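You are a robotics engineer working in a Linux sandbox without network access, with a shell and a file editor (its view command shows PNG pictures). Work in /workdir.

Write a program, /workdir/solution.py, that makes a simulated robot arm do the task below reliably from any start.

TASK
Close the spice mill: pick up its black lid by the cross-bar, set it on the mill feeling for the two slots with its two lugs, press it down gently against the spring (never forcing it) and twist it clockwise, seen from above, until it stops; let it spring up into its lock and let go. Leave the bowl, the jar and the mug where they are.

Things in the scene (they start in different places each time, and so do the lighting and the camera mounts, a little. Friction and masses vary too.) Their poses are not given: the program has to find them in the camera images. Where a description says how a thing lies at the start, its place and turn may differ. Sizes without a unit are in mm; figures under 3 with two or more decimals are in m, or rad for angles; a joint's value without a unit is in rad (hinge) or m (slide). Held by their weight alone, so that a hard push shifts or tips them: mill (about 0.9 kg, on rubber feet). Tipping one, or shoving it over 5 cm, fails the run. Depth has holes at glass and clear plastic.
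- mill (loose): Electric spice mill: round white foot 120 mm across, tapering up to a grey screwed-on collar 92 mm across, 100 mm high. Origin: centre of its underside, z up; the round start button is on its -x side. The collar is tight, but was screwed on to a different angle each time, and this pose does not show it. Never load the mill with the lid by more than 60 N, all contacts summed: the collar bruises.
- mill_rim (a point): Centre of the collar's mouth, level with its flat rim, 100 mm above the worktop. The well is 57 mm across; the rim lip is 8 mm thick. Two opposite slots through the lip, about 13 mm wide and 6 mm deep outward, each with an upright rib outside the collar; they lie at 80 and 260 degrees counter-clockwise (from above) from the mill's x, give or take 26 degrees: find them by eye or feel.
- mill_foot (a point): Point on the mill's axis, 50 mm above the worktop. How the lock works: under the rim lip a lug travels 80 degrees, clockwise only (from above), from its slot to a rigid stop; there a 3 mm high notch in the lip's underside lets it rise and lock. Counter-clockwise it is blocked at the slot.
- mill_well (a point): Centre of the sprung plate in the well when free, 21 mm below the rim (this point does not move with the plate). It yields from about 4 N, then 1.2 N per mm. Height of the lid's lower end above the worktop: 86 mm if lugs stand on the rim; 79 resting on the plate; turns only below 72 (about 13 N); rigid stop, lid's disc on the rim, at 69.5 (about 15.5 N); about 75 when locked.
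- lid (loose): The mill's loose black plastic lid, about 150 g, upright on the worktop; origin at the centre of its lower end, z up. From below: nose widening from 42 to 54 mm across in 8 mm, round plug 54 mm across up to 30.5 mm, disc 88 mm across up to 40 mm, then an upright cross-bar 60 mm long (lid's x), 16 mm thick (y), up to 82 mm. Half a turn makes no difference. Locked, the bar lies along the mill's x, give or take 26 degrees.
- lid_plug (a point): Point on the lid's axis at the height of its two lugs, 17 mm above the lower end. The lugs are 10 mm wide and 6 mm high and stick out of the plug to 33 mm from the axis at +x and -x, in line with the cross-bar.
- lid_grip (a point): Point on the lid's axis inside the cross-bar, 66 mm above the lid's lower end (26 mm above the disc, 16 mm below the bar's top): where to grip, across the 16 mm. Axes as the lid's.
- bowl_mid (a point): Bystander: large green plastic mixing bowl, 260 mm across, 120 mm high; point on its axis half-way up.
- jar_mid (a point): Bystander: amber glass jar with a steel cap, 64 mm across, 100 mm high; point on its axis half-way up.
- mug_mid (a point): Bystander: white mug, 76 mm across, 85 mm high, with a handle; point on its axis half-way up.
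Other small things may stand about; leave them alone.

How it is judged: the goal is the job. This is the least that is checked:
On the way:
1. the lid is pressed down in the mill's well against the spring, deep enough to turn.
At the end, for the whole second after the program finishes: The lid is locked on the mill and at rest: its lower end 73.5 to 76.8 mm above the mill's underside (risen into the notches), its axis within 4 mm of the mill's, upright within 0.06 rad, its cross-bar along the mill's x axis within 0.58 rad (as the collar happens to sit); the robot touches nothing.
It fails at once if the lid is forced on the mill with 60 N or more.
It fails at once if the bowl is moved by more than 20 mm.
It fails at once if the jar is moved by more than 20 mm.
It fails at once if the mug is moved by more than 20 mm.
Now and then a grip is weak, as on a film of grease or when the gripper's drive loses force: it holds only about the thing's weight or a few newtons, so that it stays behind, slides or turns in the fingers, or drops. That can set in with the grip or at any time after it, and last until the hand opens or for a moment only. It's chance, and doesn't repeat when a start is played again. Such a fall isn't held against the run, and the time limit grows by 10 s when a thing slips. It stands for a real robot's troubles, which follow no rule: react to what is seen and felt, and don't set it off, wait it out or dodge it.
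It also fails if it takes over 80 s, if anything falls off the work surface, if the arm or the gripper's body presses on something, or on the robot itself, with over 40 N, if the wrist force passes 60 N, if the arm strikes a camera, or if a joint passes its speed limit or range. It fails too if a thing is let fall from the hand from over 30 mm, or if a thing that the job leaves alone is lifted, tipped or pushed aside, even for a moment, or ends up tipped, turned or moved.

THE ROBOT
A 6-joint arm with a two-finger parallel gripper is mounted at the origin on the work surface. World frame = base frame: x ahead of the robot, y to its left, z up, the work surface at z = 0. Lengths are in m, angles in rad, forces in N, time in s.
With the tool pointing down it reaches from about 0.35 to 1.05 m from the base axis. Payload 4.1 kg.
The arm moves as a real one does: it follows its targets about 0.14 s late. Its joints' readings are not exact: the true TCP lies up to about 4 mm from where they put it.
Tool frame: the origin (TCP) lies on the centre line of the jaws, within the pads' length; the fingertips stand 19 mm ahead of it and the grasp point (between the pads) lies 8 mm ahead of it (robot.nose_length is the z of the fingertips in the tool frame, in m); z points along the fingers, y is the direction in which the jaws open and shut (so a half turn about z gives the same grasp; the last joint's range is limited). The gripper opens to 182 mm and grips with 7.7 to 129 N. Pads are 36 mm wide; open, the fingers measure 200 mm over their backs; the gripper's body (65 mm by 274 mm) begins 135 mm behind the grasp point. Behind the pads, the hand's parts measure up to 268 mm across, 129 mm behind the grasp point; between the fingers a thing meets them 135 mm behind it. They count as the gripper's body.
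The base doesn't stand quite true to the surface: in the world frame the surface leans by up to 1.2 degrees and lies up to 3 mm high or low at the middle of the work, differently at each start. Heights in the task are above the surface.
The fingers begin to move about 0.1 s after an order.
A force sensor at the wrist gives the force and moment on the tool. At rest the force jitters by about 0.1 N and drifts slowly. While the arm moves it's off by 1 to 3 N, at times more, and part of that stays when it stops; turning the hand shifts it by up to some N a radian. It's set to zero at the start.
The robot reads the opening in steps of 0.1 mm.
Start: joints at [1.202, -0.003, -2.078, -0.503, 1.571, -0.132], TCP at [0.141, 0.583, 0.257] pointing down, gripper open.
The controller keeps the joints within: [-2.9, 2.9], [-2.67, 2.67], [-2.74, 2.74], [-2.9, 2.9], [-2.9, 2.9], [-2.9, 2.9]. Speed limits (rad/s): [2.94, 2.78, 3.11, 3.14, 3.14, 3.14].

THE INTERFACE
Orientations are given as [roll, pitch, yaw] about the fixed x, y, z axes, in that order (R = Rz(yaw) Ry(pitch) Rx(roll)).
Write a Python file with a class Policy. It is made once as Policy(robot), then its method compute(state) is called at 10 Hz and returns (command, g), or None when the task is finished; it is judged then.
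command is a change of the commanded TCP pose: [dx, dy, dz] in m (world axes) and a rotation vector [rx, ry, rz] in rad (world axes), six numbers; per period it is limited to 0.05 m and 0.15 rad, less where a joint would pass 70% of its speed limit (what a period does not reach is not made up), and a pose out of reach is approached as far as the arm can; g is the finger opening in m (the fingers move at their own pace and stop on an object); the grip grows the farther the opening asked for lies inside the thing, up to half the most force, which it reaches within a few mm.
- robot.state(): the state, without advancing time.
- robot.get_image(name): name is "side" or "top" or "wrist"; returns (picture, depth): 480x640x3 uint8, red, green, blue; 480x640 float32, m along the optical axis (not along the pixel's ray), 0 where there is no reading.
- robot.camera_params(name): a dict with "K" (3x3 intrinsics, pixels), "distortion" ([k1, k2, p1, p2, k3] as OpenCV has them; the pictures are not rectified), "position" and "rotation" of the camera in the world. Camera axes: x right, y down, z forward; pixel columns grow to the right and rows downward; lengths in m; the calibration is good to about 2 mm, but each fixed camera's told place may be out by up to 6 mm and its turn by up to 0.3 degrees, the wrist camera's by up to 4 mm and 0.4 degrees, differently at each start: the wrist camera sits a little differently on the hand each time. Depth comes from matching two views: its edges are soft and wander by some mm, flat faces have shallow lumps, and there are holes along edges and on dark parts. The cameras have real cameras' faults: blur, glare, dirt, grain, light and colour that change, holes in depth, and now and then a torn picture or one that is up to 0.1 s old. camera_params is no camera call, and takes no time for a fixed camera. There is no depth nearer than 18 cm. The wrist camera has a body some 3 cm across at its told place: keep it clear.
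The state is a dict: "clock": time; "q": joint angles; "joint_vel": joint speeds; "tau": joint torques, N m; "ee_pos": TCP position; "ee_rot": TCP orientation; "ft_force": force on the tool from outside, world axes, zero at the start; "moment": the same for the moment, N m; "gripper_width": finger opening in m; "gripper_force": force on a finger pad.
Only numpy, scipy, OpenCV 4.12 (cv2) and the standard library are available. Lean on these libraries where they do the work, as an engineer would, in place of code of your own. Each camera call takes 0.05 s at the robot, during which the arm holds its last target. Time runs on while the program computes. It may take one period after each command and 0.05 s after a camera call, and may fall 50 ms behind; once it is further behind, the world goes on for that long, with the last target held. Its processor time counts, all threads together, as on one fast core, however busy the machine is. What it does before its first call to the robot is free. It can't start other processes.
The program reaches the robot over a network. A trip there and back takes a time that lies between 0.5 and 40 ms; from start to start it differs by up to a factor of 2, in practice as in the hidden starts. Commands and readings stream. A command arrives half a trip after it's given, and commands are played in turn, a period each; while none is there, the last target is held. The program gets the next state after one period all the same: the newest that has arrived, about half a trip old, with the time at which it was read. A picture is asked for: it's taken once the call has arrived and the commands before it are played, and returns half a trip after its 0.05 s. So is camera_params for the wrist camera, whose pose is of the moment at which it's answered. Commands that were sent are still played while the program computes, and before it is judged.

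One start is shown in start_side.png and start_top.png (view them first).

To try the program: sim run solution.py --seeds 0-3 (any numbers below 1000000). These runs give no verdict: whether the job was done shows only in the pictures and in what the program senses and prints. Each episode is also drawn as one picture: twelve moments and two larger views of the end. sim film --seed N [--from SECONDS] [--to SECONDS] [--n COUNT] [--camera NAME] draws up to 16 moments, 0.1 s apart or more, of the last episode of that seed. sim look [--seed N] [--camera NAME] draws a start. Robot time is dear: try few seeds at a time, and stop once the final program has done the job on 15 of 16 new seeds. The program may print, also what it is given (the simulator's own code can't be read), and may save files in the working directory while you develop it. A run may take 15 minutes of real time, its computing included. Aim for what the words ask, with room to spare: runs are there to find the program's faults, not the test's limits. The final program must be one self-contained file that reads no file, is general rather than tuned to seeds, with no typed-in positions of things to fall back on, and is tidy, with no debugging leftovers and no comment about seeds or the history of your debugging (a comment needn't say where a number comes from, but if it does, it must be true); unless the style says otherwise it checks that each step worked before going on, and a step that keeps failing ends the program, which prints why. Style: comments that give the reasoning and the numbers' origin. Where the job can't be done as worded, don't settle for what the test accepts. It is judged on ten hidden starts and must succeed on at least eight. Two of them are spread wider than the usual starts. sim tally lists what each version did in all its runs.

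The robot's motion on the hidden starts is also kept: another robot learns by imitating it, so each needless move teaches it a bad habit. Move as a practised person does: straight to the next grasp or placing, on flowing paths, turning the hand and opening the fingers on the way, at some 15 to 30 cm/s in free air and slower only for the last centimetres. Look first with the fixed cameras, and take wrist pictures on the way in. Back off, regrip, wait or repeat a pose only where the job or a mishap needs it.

View /workdir/start_side.png

View /workdir/start_top.png

```bash
cd /workdir; ls -la; sim --help; sim run --help; sim look --help; sim film --help; nproc; python3 -V
```

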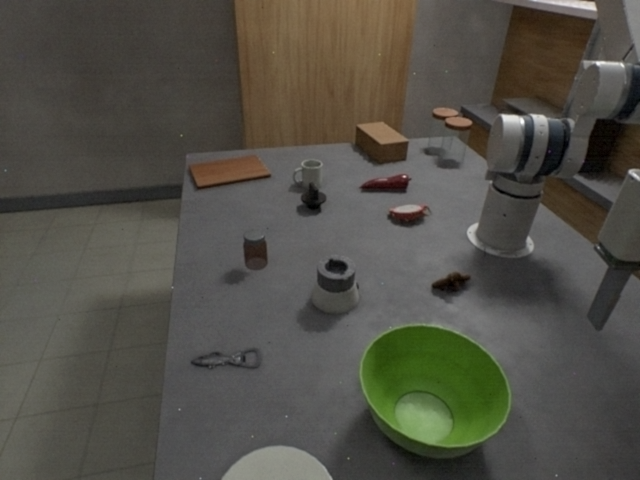

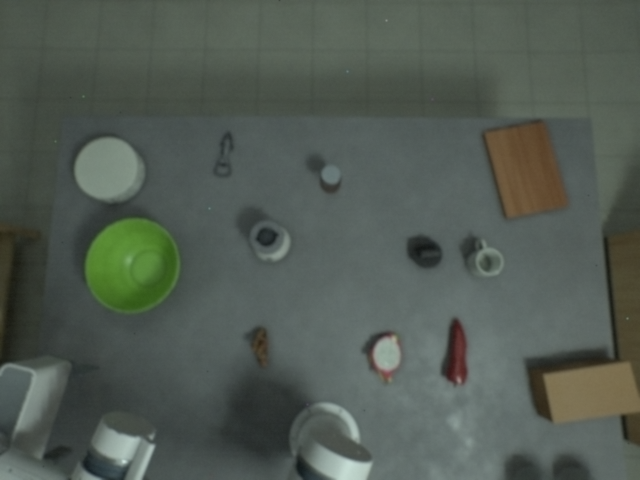

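```text
total 612
drwxr-xr-x  3 agent agent   4096 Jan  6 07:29 .
drwxr-xr-x 23 root  root    4096 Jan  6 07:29 ..
drwxr-xr-x  2 agent agent   4096 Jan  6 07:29 pics
-rw-r--r--  1 agent agent 335454 Jan  1  1970 start_side.png
-rw-r--r--  1 agent agent 277309 Jan  1  1970 start_top.png
usage: sim [-h] {run,look,film,tally} ...

positional arguments:
  {run,look,film,tally}

options:
  -h, --help            show this help message and exit
usage: sim run [-h] [--seeds SEEDS] [--film] program

positional arguments:
  program

options:
  -h, --help     show this help message and exit
  --seeds SEEDS
  --film
usage: sim look [-h] [--seed SEED] [--camera CAMERA]

options:
  -h, --help       show this help message and exit
  --seed SEED
  --camera CAMERA
usage: sim film [-h] [--seed SEED] [--from START] [--to STOP] [--n N]
                [--camera CAMERA]

options:
  -h, --help       show this help message and exit
  --seed SEED
  --from START
  --to STOP
  --n N
  --camera CAMERA
4
Python 3.13.15
```

```bash
cd /workdir; mkdir -p data; cat > cap.py <<'E'
import numpy as np, pickle, time, os
class Policy:
    def __init__(s, robot):
        s.r=robot
    def compute(s, st):
        d={'st':st}
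        for n in ['top','side','wrist']:
            d[n]=[s.r.get_image(n) for _ in range(2)]
            d[n+'_p']=s.r.camera_params(n)
        i=len(os.listdir('data'))
        fn='data/c%d_%d.pkl'%(i,os.getpid())
        pickle.dump(d,open(fn,'wb'))
        print(fn, st, d['top_p'],d['side_p'],d['wrist_p'], s.r.nose_length, dir(s.r))
        return None
E
sim run cap.py --seeds 0-0; ls data pics
```

```text
seed 0: ran (1.62 s)
  peaks (forces smoothed over 0.04 s; joint_speed as a share of its limit): {'wrist_N': 0.04, 'joint_speed': 0.0}
  printed:
    data/c0_881.pkl {'clock': 0.0, 'q': array([ 1.20149756, -0.00295205, -2.07834565, -0.50316157,  1.57079871,
           -0.13150835]), 'joint_vel': array([ 8.73678537e-04, -4.73114707e-04, -1.68288365e-03, -4.13375056e-04,
           -1.15220295e-03, -3.53274596e-05]), 'tau': array([-5.67371906e-03, -4.02725426e+01,  2.84552060e+01, -6.46704326e+00,
           -9.88761002e-04,  1.51657765e-02]), 'ee_pos': array([0.14115023, 0.58270661, 0.25676569]), 'ee_rot': array([-3.14140203e+00,  1.42300187e-03,  1.33300604e+00]), 'ft_force': array([0., 0., 0.]), 'moment': array([-8.80442627e-05, -1.23881090e-03,  7.49369599e-04]), 'gripper_force': 0.0, 'gripper_width': 0.182133} {'K': array([[425.88,   0.  , 319.5 ],
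           [  0.  , 425.88, 239.5 ],
           [  0.  ,   0.  ,   1.  ]]), 'distortion': array([-0.05,  0.06,  0.  ,  0.  ,  0.  ]), 'position': array([0.3650179 , 0.01174205, 1.25253576]), 'rotation': array([-2.96097302,  0.0094699 , -1.57809732])} {'K': array([[436.02666667,   0.        , 319.5       ],
           [  0.        , 436.02666667, 239.5       ],
           [  0.        ,   0.        ,   1.        ]]), 'distortion': array([-0.05,  0.06,  0.  ,  0.  ,  0.  ]), 'position': array([0.77905357, 0.93964488, 0.73920629]), 'rotation': array([-2.17846868, -0.02048809,  2.94158095])} {'K': array([[386.78,   0.  , 323.41],
           [  0.  , 386.3 , 243.35],
           [  0.  ,   0.  ,   1.  ]]), 'distortion': array([-0.05493,  0.06503,  0.00039,  0.0004 , -0.02088]), 'position': array([0.14815773, 0.65215894, 0.48200008]), 'rotation': array([ 2.94721438e+00, -1.01663116e-03, -2.37446981e-01])} 0.019 ['MotionError', '__class__', '__delattr__', '__dict__', '__dir__', '__doc__', '__eq__', '__format__', '__ge__', '__getattribute__', '__getstate__', '__gt__', '__hash__', '__init__', '__init_subclass__', '__le__', '__lt__', '__module__', '__ne__', '__new__', '__reduce__', '__reduce_ex__', '__repr__', '__setattr__', '__sizeof__', '__str__', '__subclasshook__', '__weakref__', 'camera_params', 'get_image', 'nose_length', 'state']
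1 run
data:
c0_881.pkl

pics:
```

```bash
cd /workdir; sed -i "s/print(fn, st.*/print(fn)/" cap.py; sim run cap.py --seeds 1-9 | grep data; ls pics; cat > lib.py <<'E'
import numpy as np, cv2, pickle, glob
from scipy.spatial.transform import Rotation as Rot
def load(i): return pickle.load(open(glob.glob('data/c%d_*.pkl'%i)[0],'rb'))
def cloud(depth,p):
    v,u=np.mgrid[:480,:640]
    n=cv2.undistortPoints(np.stack([u,v],-1).reshape(-1,1,2).astype(np.float32),p['K'],p['distortion']).reshape(480,640,2)
    r=np.dstack([n,np.ones((480,640))])
    return (r*depth[...,None])@Rot.from_euler('xyz',p['rotation']).as_matrix().T+p['position']
E
python3 -c "
from lib import *
ims=[load(i)['top'][0][0][...,::-1] for i in range(1,10)]
cv2.imwrite('a.png',np.vstack([np.hstack(ims[k*3:k*3+3]) for k in range(3)]))
d=load(0)
o=[]
for n in ['top','side','wrist']:
  P=cloud(d[n][0][1],d[n+'_p']);h=cv2.applyColorMap(np.clip((P[...,2]+.02)/.15*255,0,255).astype(np.uint8),cv2.COLORMAP_JET);h[d[n][0][1]==0]=0
  o.append(np.vstack([d[n][0][0][...,::-1],h]))
cv2.imwrite('b.png',np.hstack(o))
"; python3 -c "import matplotlib"
```

View /workdir/a.png

View /workdir/b.png

```text
    data/c2_1212.pkl
    data/c3_1213.pkl
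    data/c1_1214.pkl
    data/c4_1220.pkl
    data/c6_2445.pkl
    data/c5_2448.pkl
    data/c8_2451.pkl
    data/c7_2454.pkl
    data/c9_3677.pkl
Traceback (most recent call last):
  File "<string>", line 1, in <module>
    import matplotlib
ModuleNotFoundError: No module named 'matplotlib'
```

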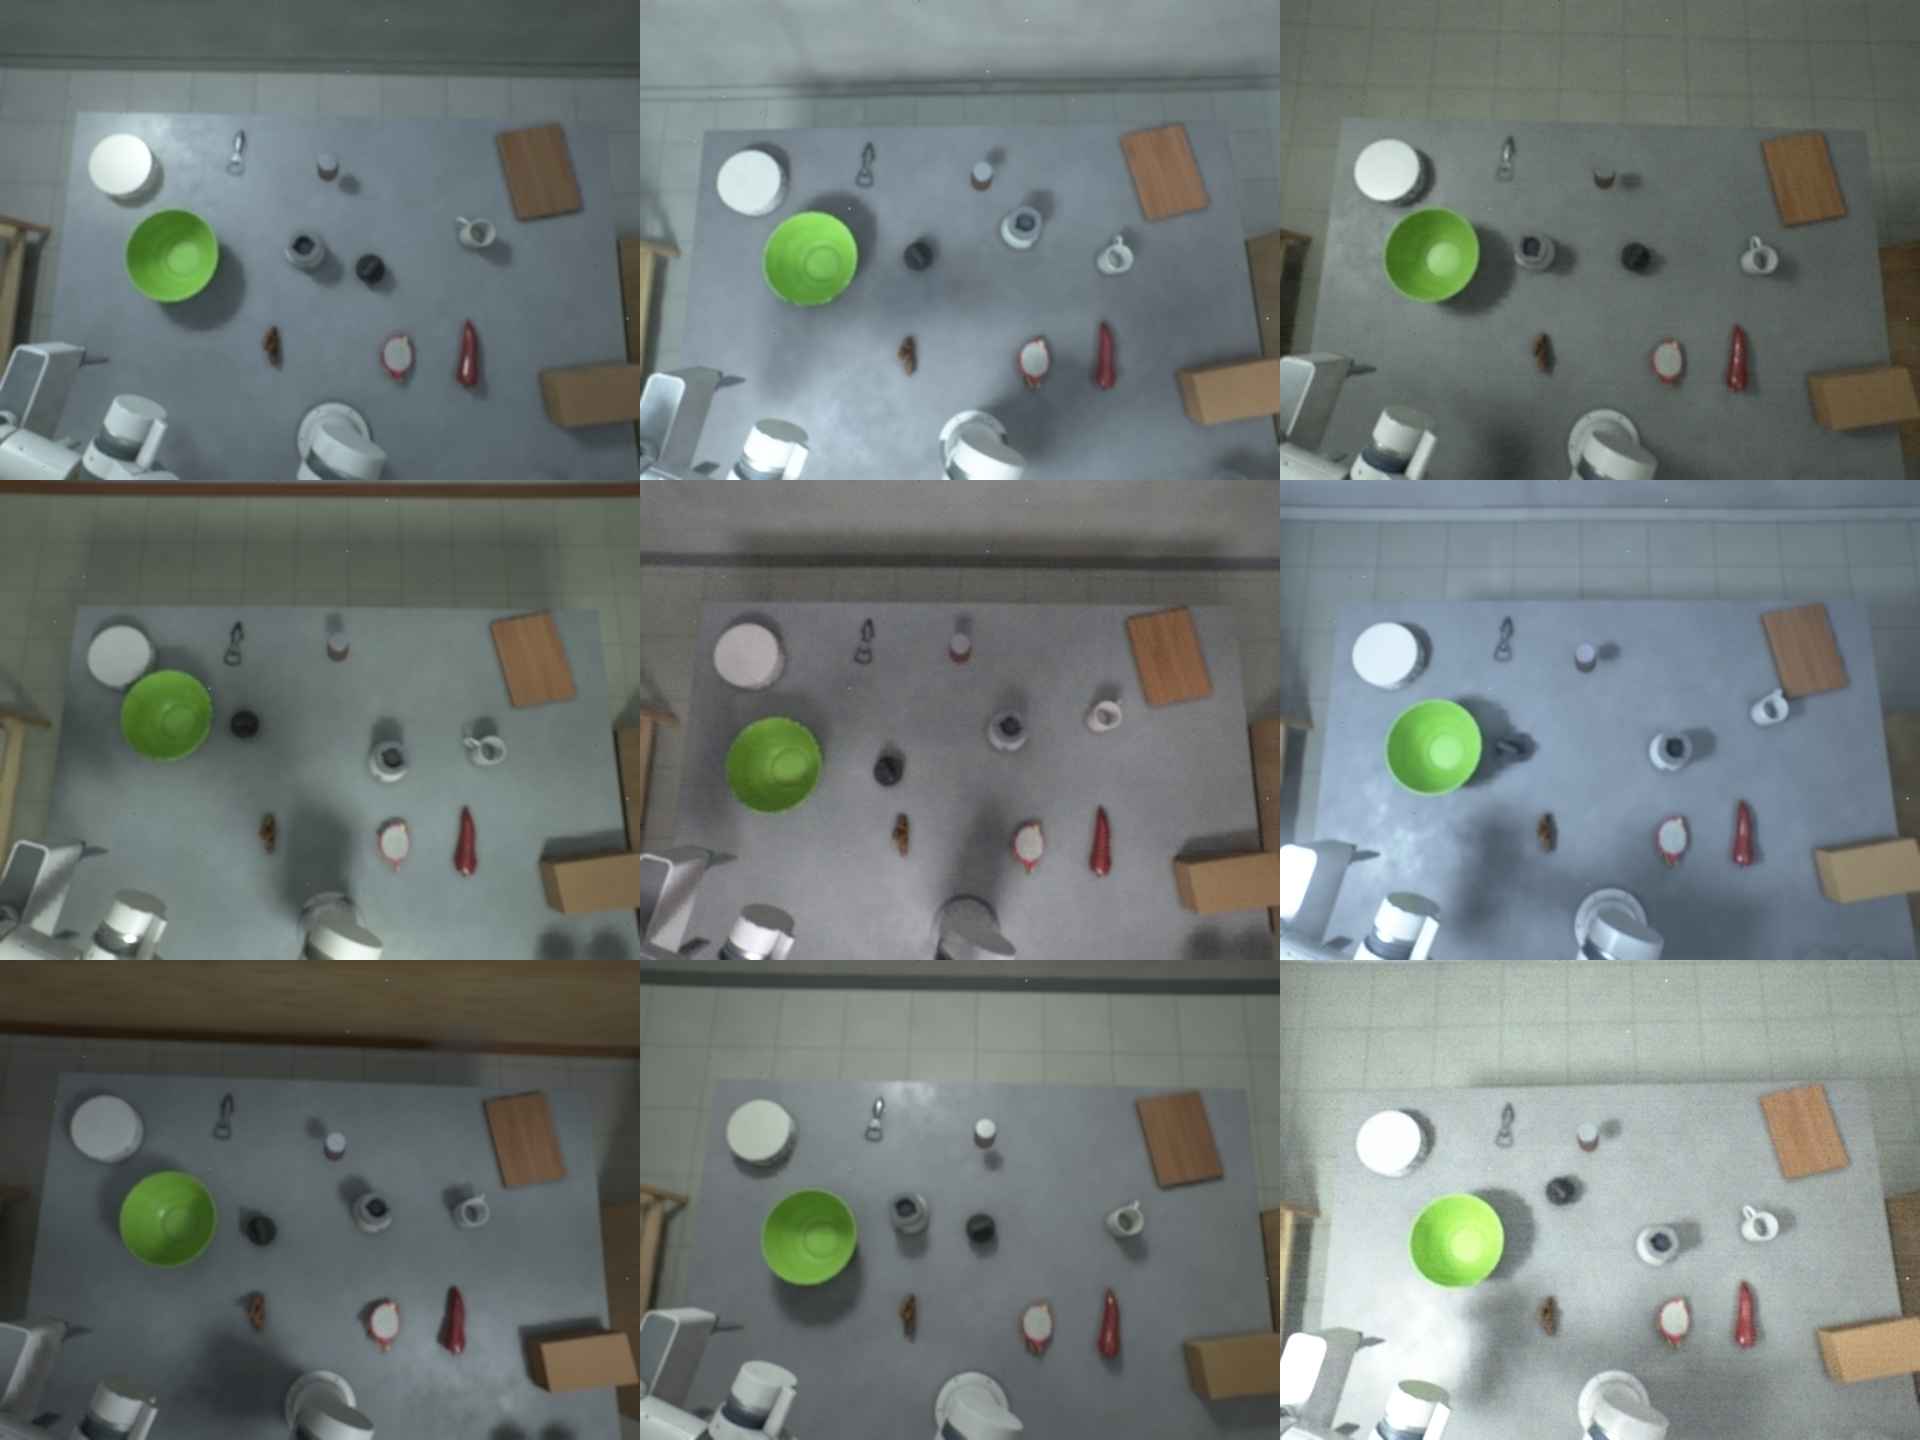

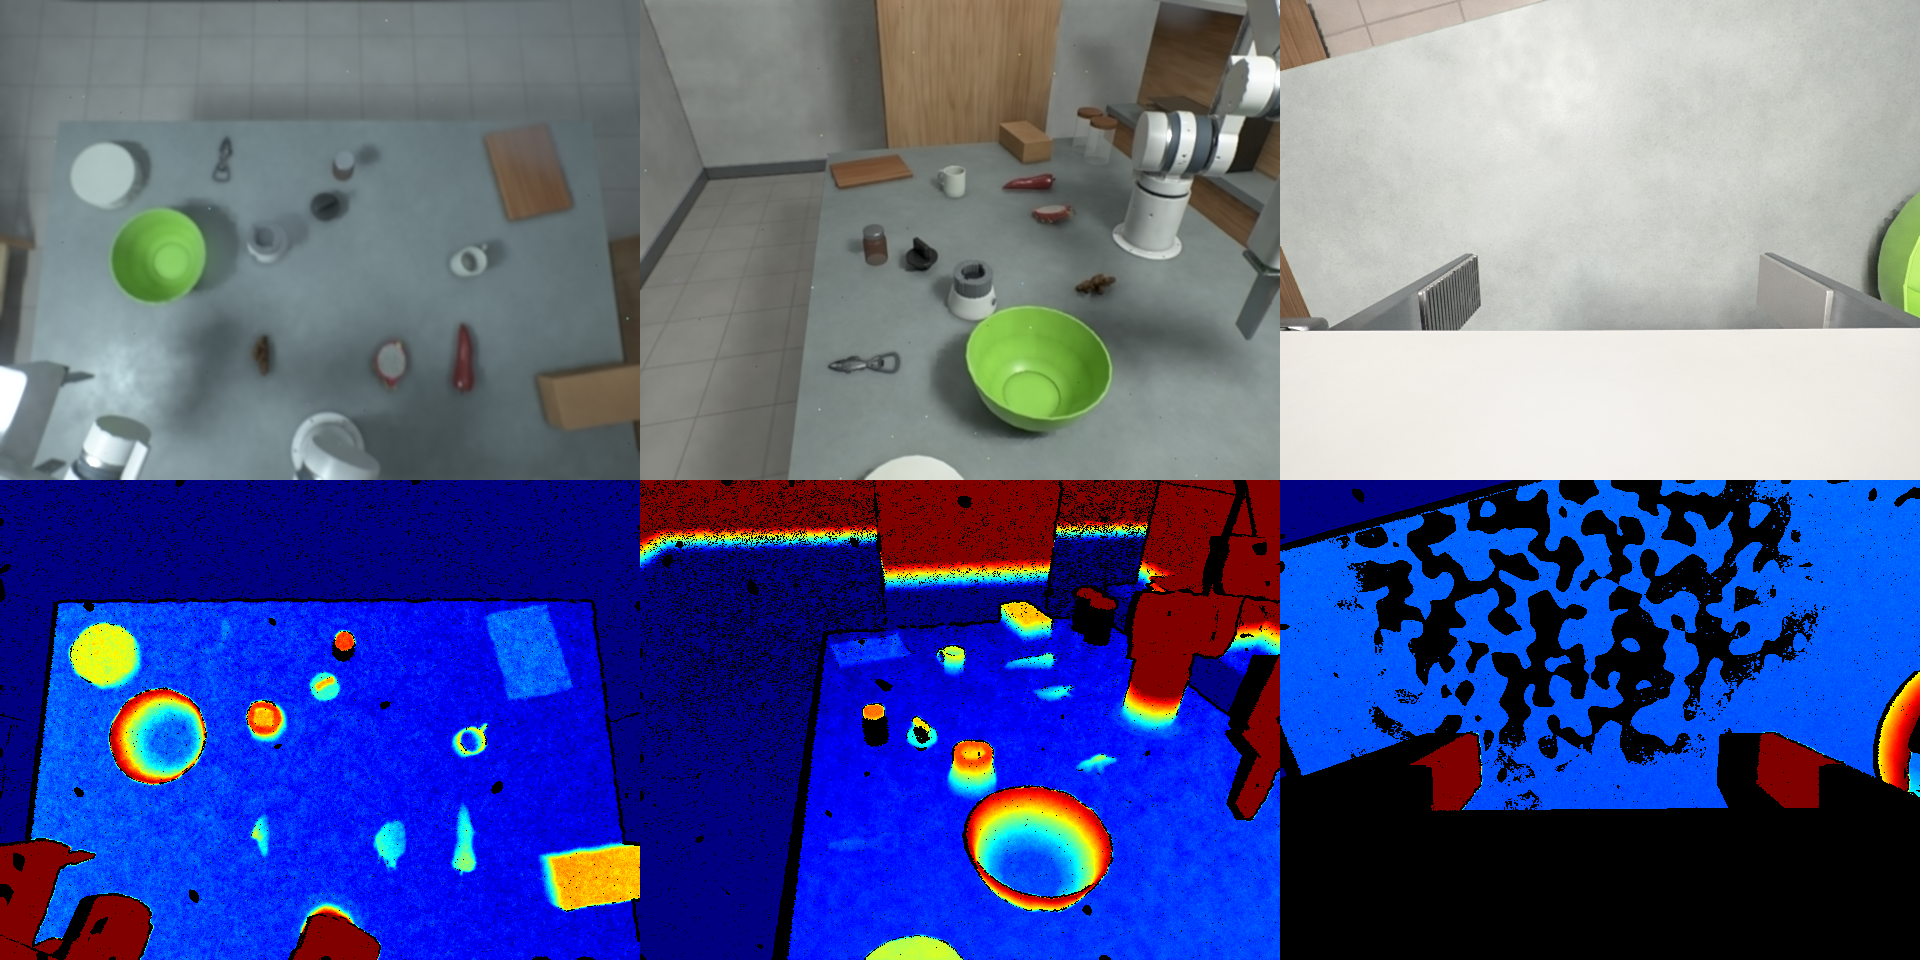

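```bash
cd /workdir; cat > p1.py <<'E'
from lib import *
import time
from scipy import ndimage as ndi
def plane(P):
    c=np.array([0,0,np.median(P[:,2])]);A=np.c_[P[:,:2],np.ones(len(P))]
    for t in [.025,.012,.006,.004]:
        k=abs(A@c-P[:,2])<t; c=np.linalg.lstsq(A[k],P[k,2],rcond=None)[0]
    return c
rows=[]
for i in range(10):
    d=load(i);row=[]
    Ps={}
    for n in ['top','side']:
        im,de=d[n][0];P=cloud(de,d[n+'_p']);ok=(de>0)&(P[...,0]>.2)&(P[...,0]<.85)&(abs(P[...,1])<.6)
        c=plane(P[ok][::7]);P[...,2]-=P[...,0]*c[0]+P[...,1]*c[1]+c[2];Ps[n]=P
        print(i,n,np.degrees(c[:2]).round(2),round((c@[.55,0,1])*1e3,1),end=' | ')
    P=Ps['top'];im,de=d['top'][0]
    m=(P[...,2]>.025)&(de>0)&(P[...,0]>.4)&(P[...,0]<.75)&(abs(P[...,1])<.32)
    l,k=ndi.label(m);out=[]
    for j in range(1,k+1):
        q=P[l==j]
        if 200<len(q)<1500 and im[l==j][:,1].mean()<1.2*im[l==j][:,0].mean(): out.append((np.percentile(q[:,2],90),q[q[:,2]>.03].mean(0)))
    out.sort(key=lambda a:-a[0]); print([(round(a,3),b.round(3)) for a,b in out])
    for a,b in [out[0],out[-1]]:
        for n in ['top','side']:
            p=d[n+'_p'];R=Rot.from_euler('xyz',p['rotation']).as_matrix();x=R.T@(b-p['position']);u=(p['K']@x/x[2]).astype(int)
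            s=np.s_[u[1]-30:u[1]+30,u[0]-30:u[0]+30]
            h=cv2.applyColorMap(np.clip((Ps[n][s][...,2]+.01)/.12*255,0,255).astype(np.uint8),cv2.COLORMAP_JET);h[d[n][0][1][s]==0]=0
            row+=[cv2.resize(d[n][0][0][s][...,::-1],(190,190),interpolation=cv2.INTER_CUBIC),cv2.resize(h,(190,190),interpolation=0)]
    rows.append(np.hstack(row))
cv2.imwrite('a.png',np.vstack(rows))
E
python3 p1.py
```

View /workdir/a.png

```text
0 top [-0.08  0.73] 2.9 | 0 side [-0.28  0.78] -1.5 | [(np.float64(0.1), array([0.578, 0.172, 0.08 ])), (np.float64(0.078), array([0.682, 0.007, 0.049]))]
1 top [1.09 0.15] 1.4 | 1 side [1.15 0.06] 0.7 | [(np.float64(0.1), array([0.532, 0.089, 0.079])), (np.float64(0.077), array([ 0.483, -0.099,  0.048]))]
2 top [-1.05  0.23] -3.5 | 2 side [-1.12 -0.09] -1.1 | [(np.float64(0.101), array([ 0.615, -0.147,  0.079])), (np.float64(0.073), array([0.537, 0.158, 0.046]))]
3 top [0.33 0.85] -1.0 | 3 side [0.43 0.93] -3.3 | [(np.float64(0.101), array([0.551, 0.213, 0.08 ])), (np.float64(0.076), array([ 0.538, -0.082,  0.048]))]
4 top [-0.79 -0.18] -2.8 | 4 side [-0.79 -0.04] -2.8 | [(np.float64(0.1), array([ 0.467, -0.157,  0.079])), (np.float64(0.078), array([0.573, 0.264, 0.049]))]
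5 top [-0.81 -0.05] 2.1 | 5 side [-0.68  0.18] 4.2 | [(np.float64(0.101), array([ 0.559, -0.119,  0.082])), (np.float64(0.077), array([0.436, 0.222, 0.048]))]
6 top [-0.06  1.04] 1.4 | 6 side [-0.01  1.12] -5.4 | [(np.float64(0.101), array([ 0.478, -0.175,  0.08 ])), (np.float64(0.075), array([0.495, 0.28 , 0.047]))]
7 top [-0.44 -0.08] 2.9 | 7 side [-0.52 -0.24] 3.0 | [(np.float64(0.101), array([ 0.55 , -0.139,  0.081])), (np.float64(0.078), array([0.488, 0.178, 0.048]))]
8 top [0.73 0.9 ] 1.2 | 8 side [0.5  0.95] -0.9 | [(np.float64(0.101), array([0.538, 0.191, 0.079])), (np.float64(0.074), array([ 0.5  , -0.016,  0.047]))]
9 top [-0.78 -0.42] 0.2 | 9 side [-0.95 -0.17] -9.5 | [(np.float64(0.101), array([ 0.455, -0.132,  0.08 ])), (np.float64(0.075), array([0.622, 0.147, 0.047]))]
```

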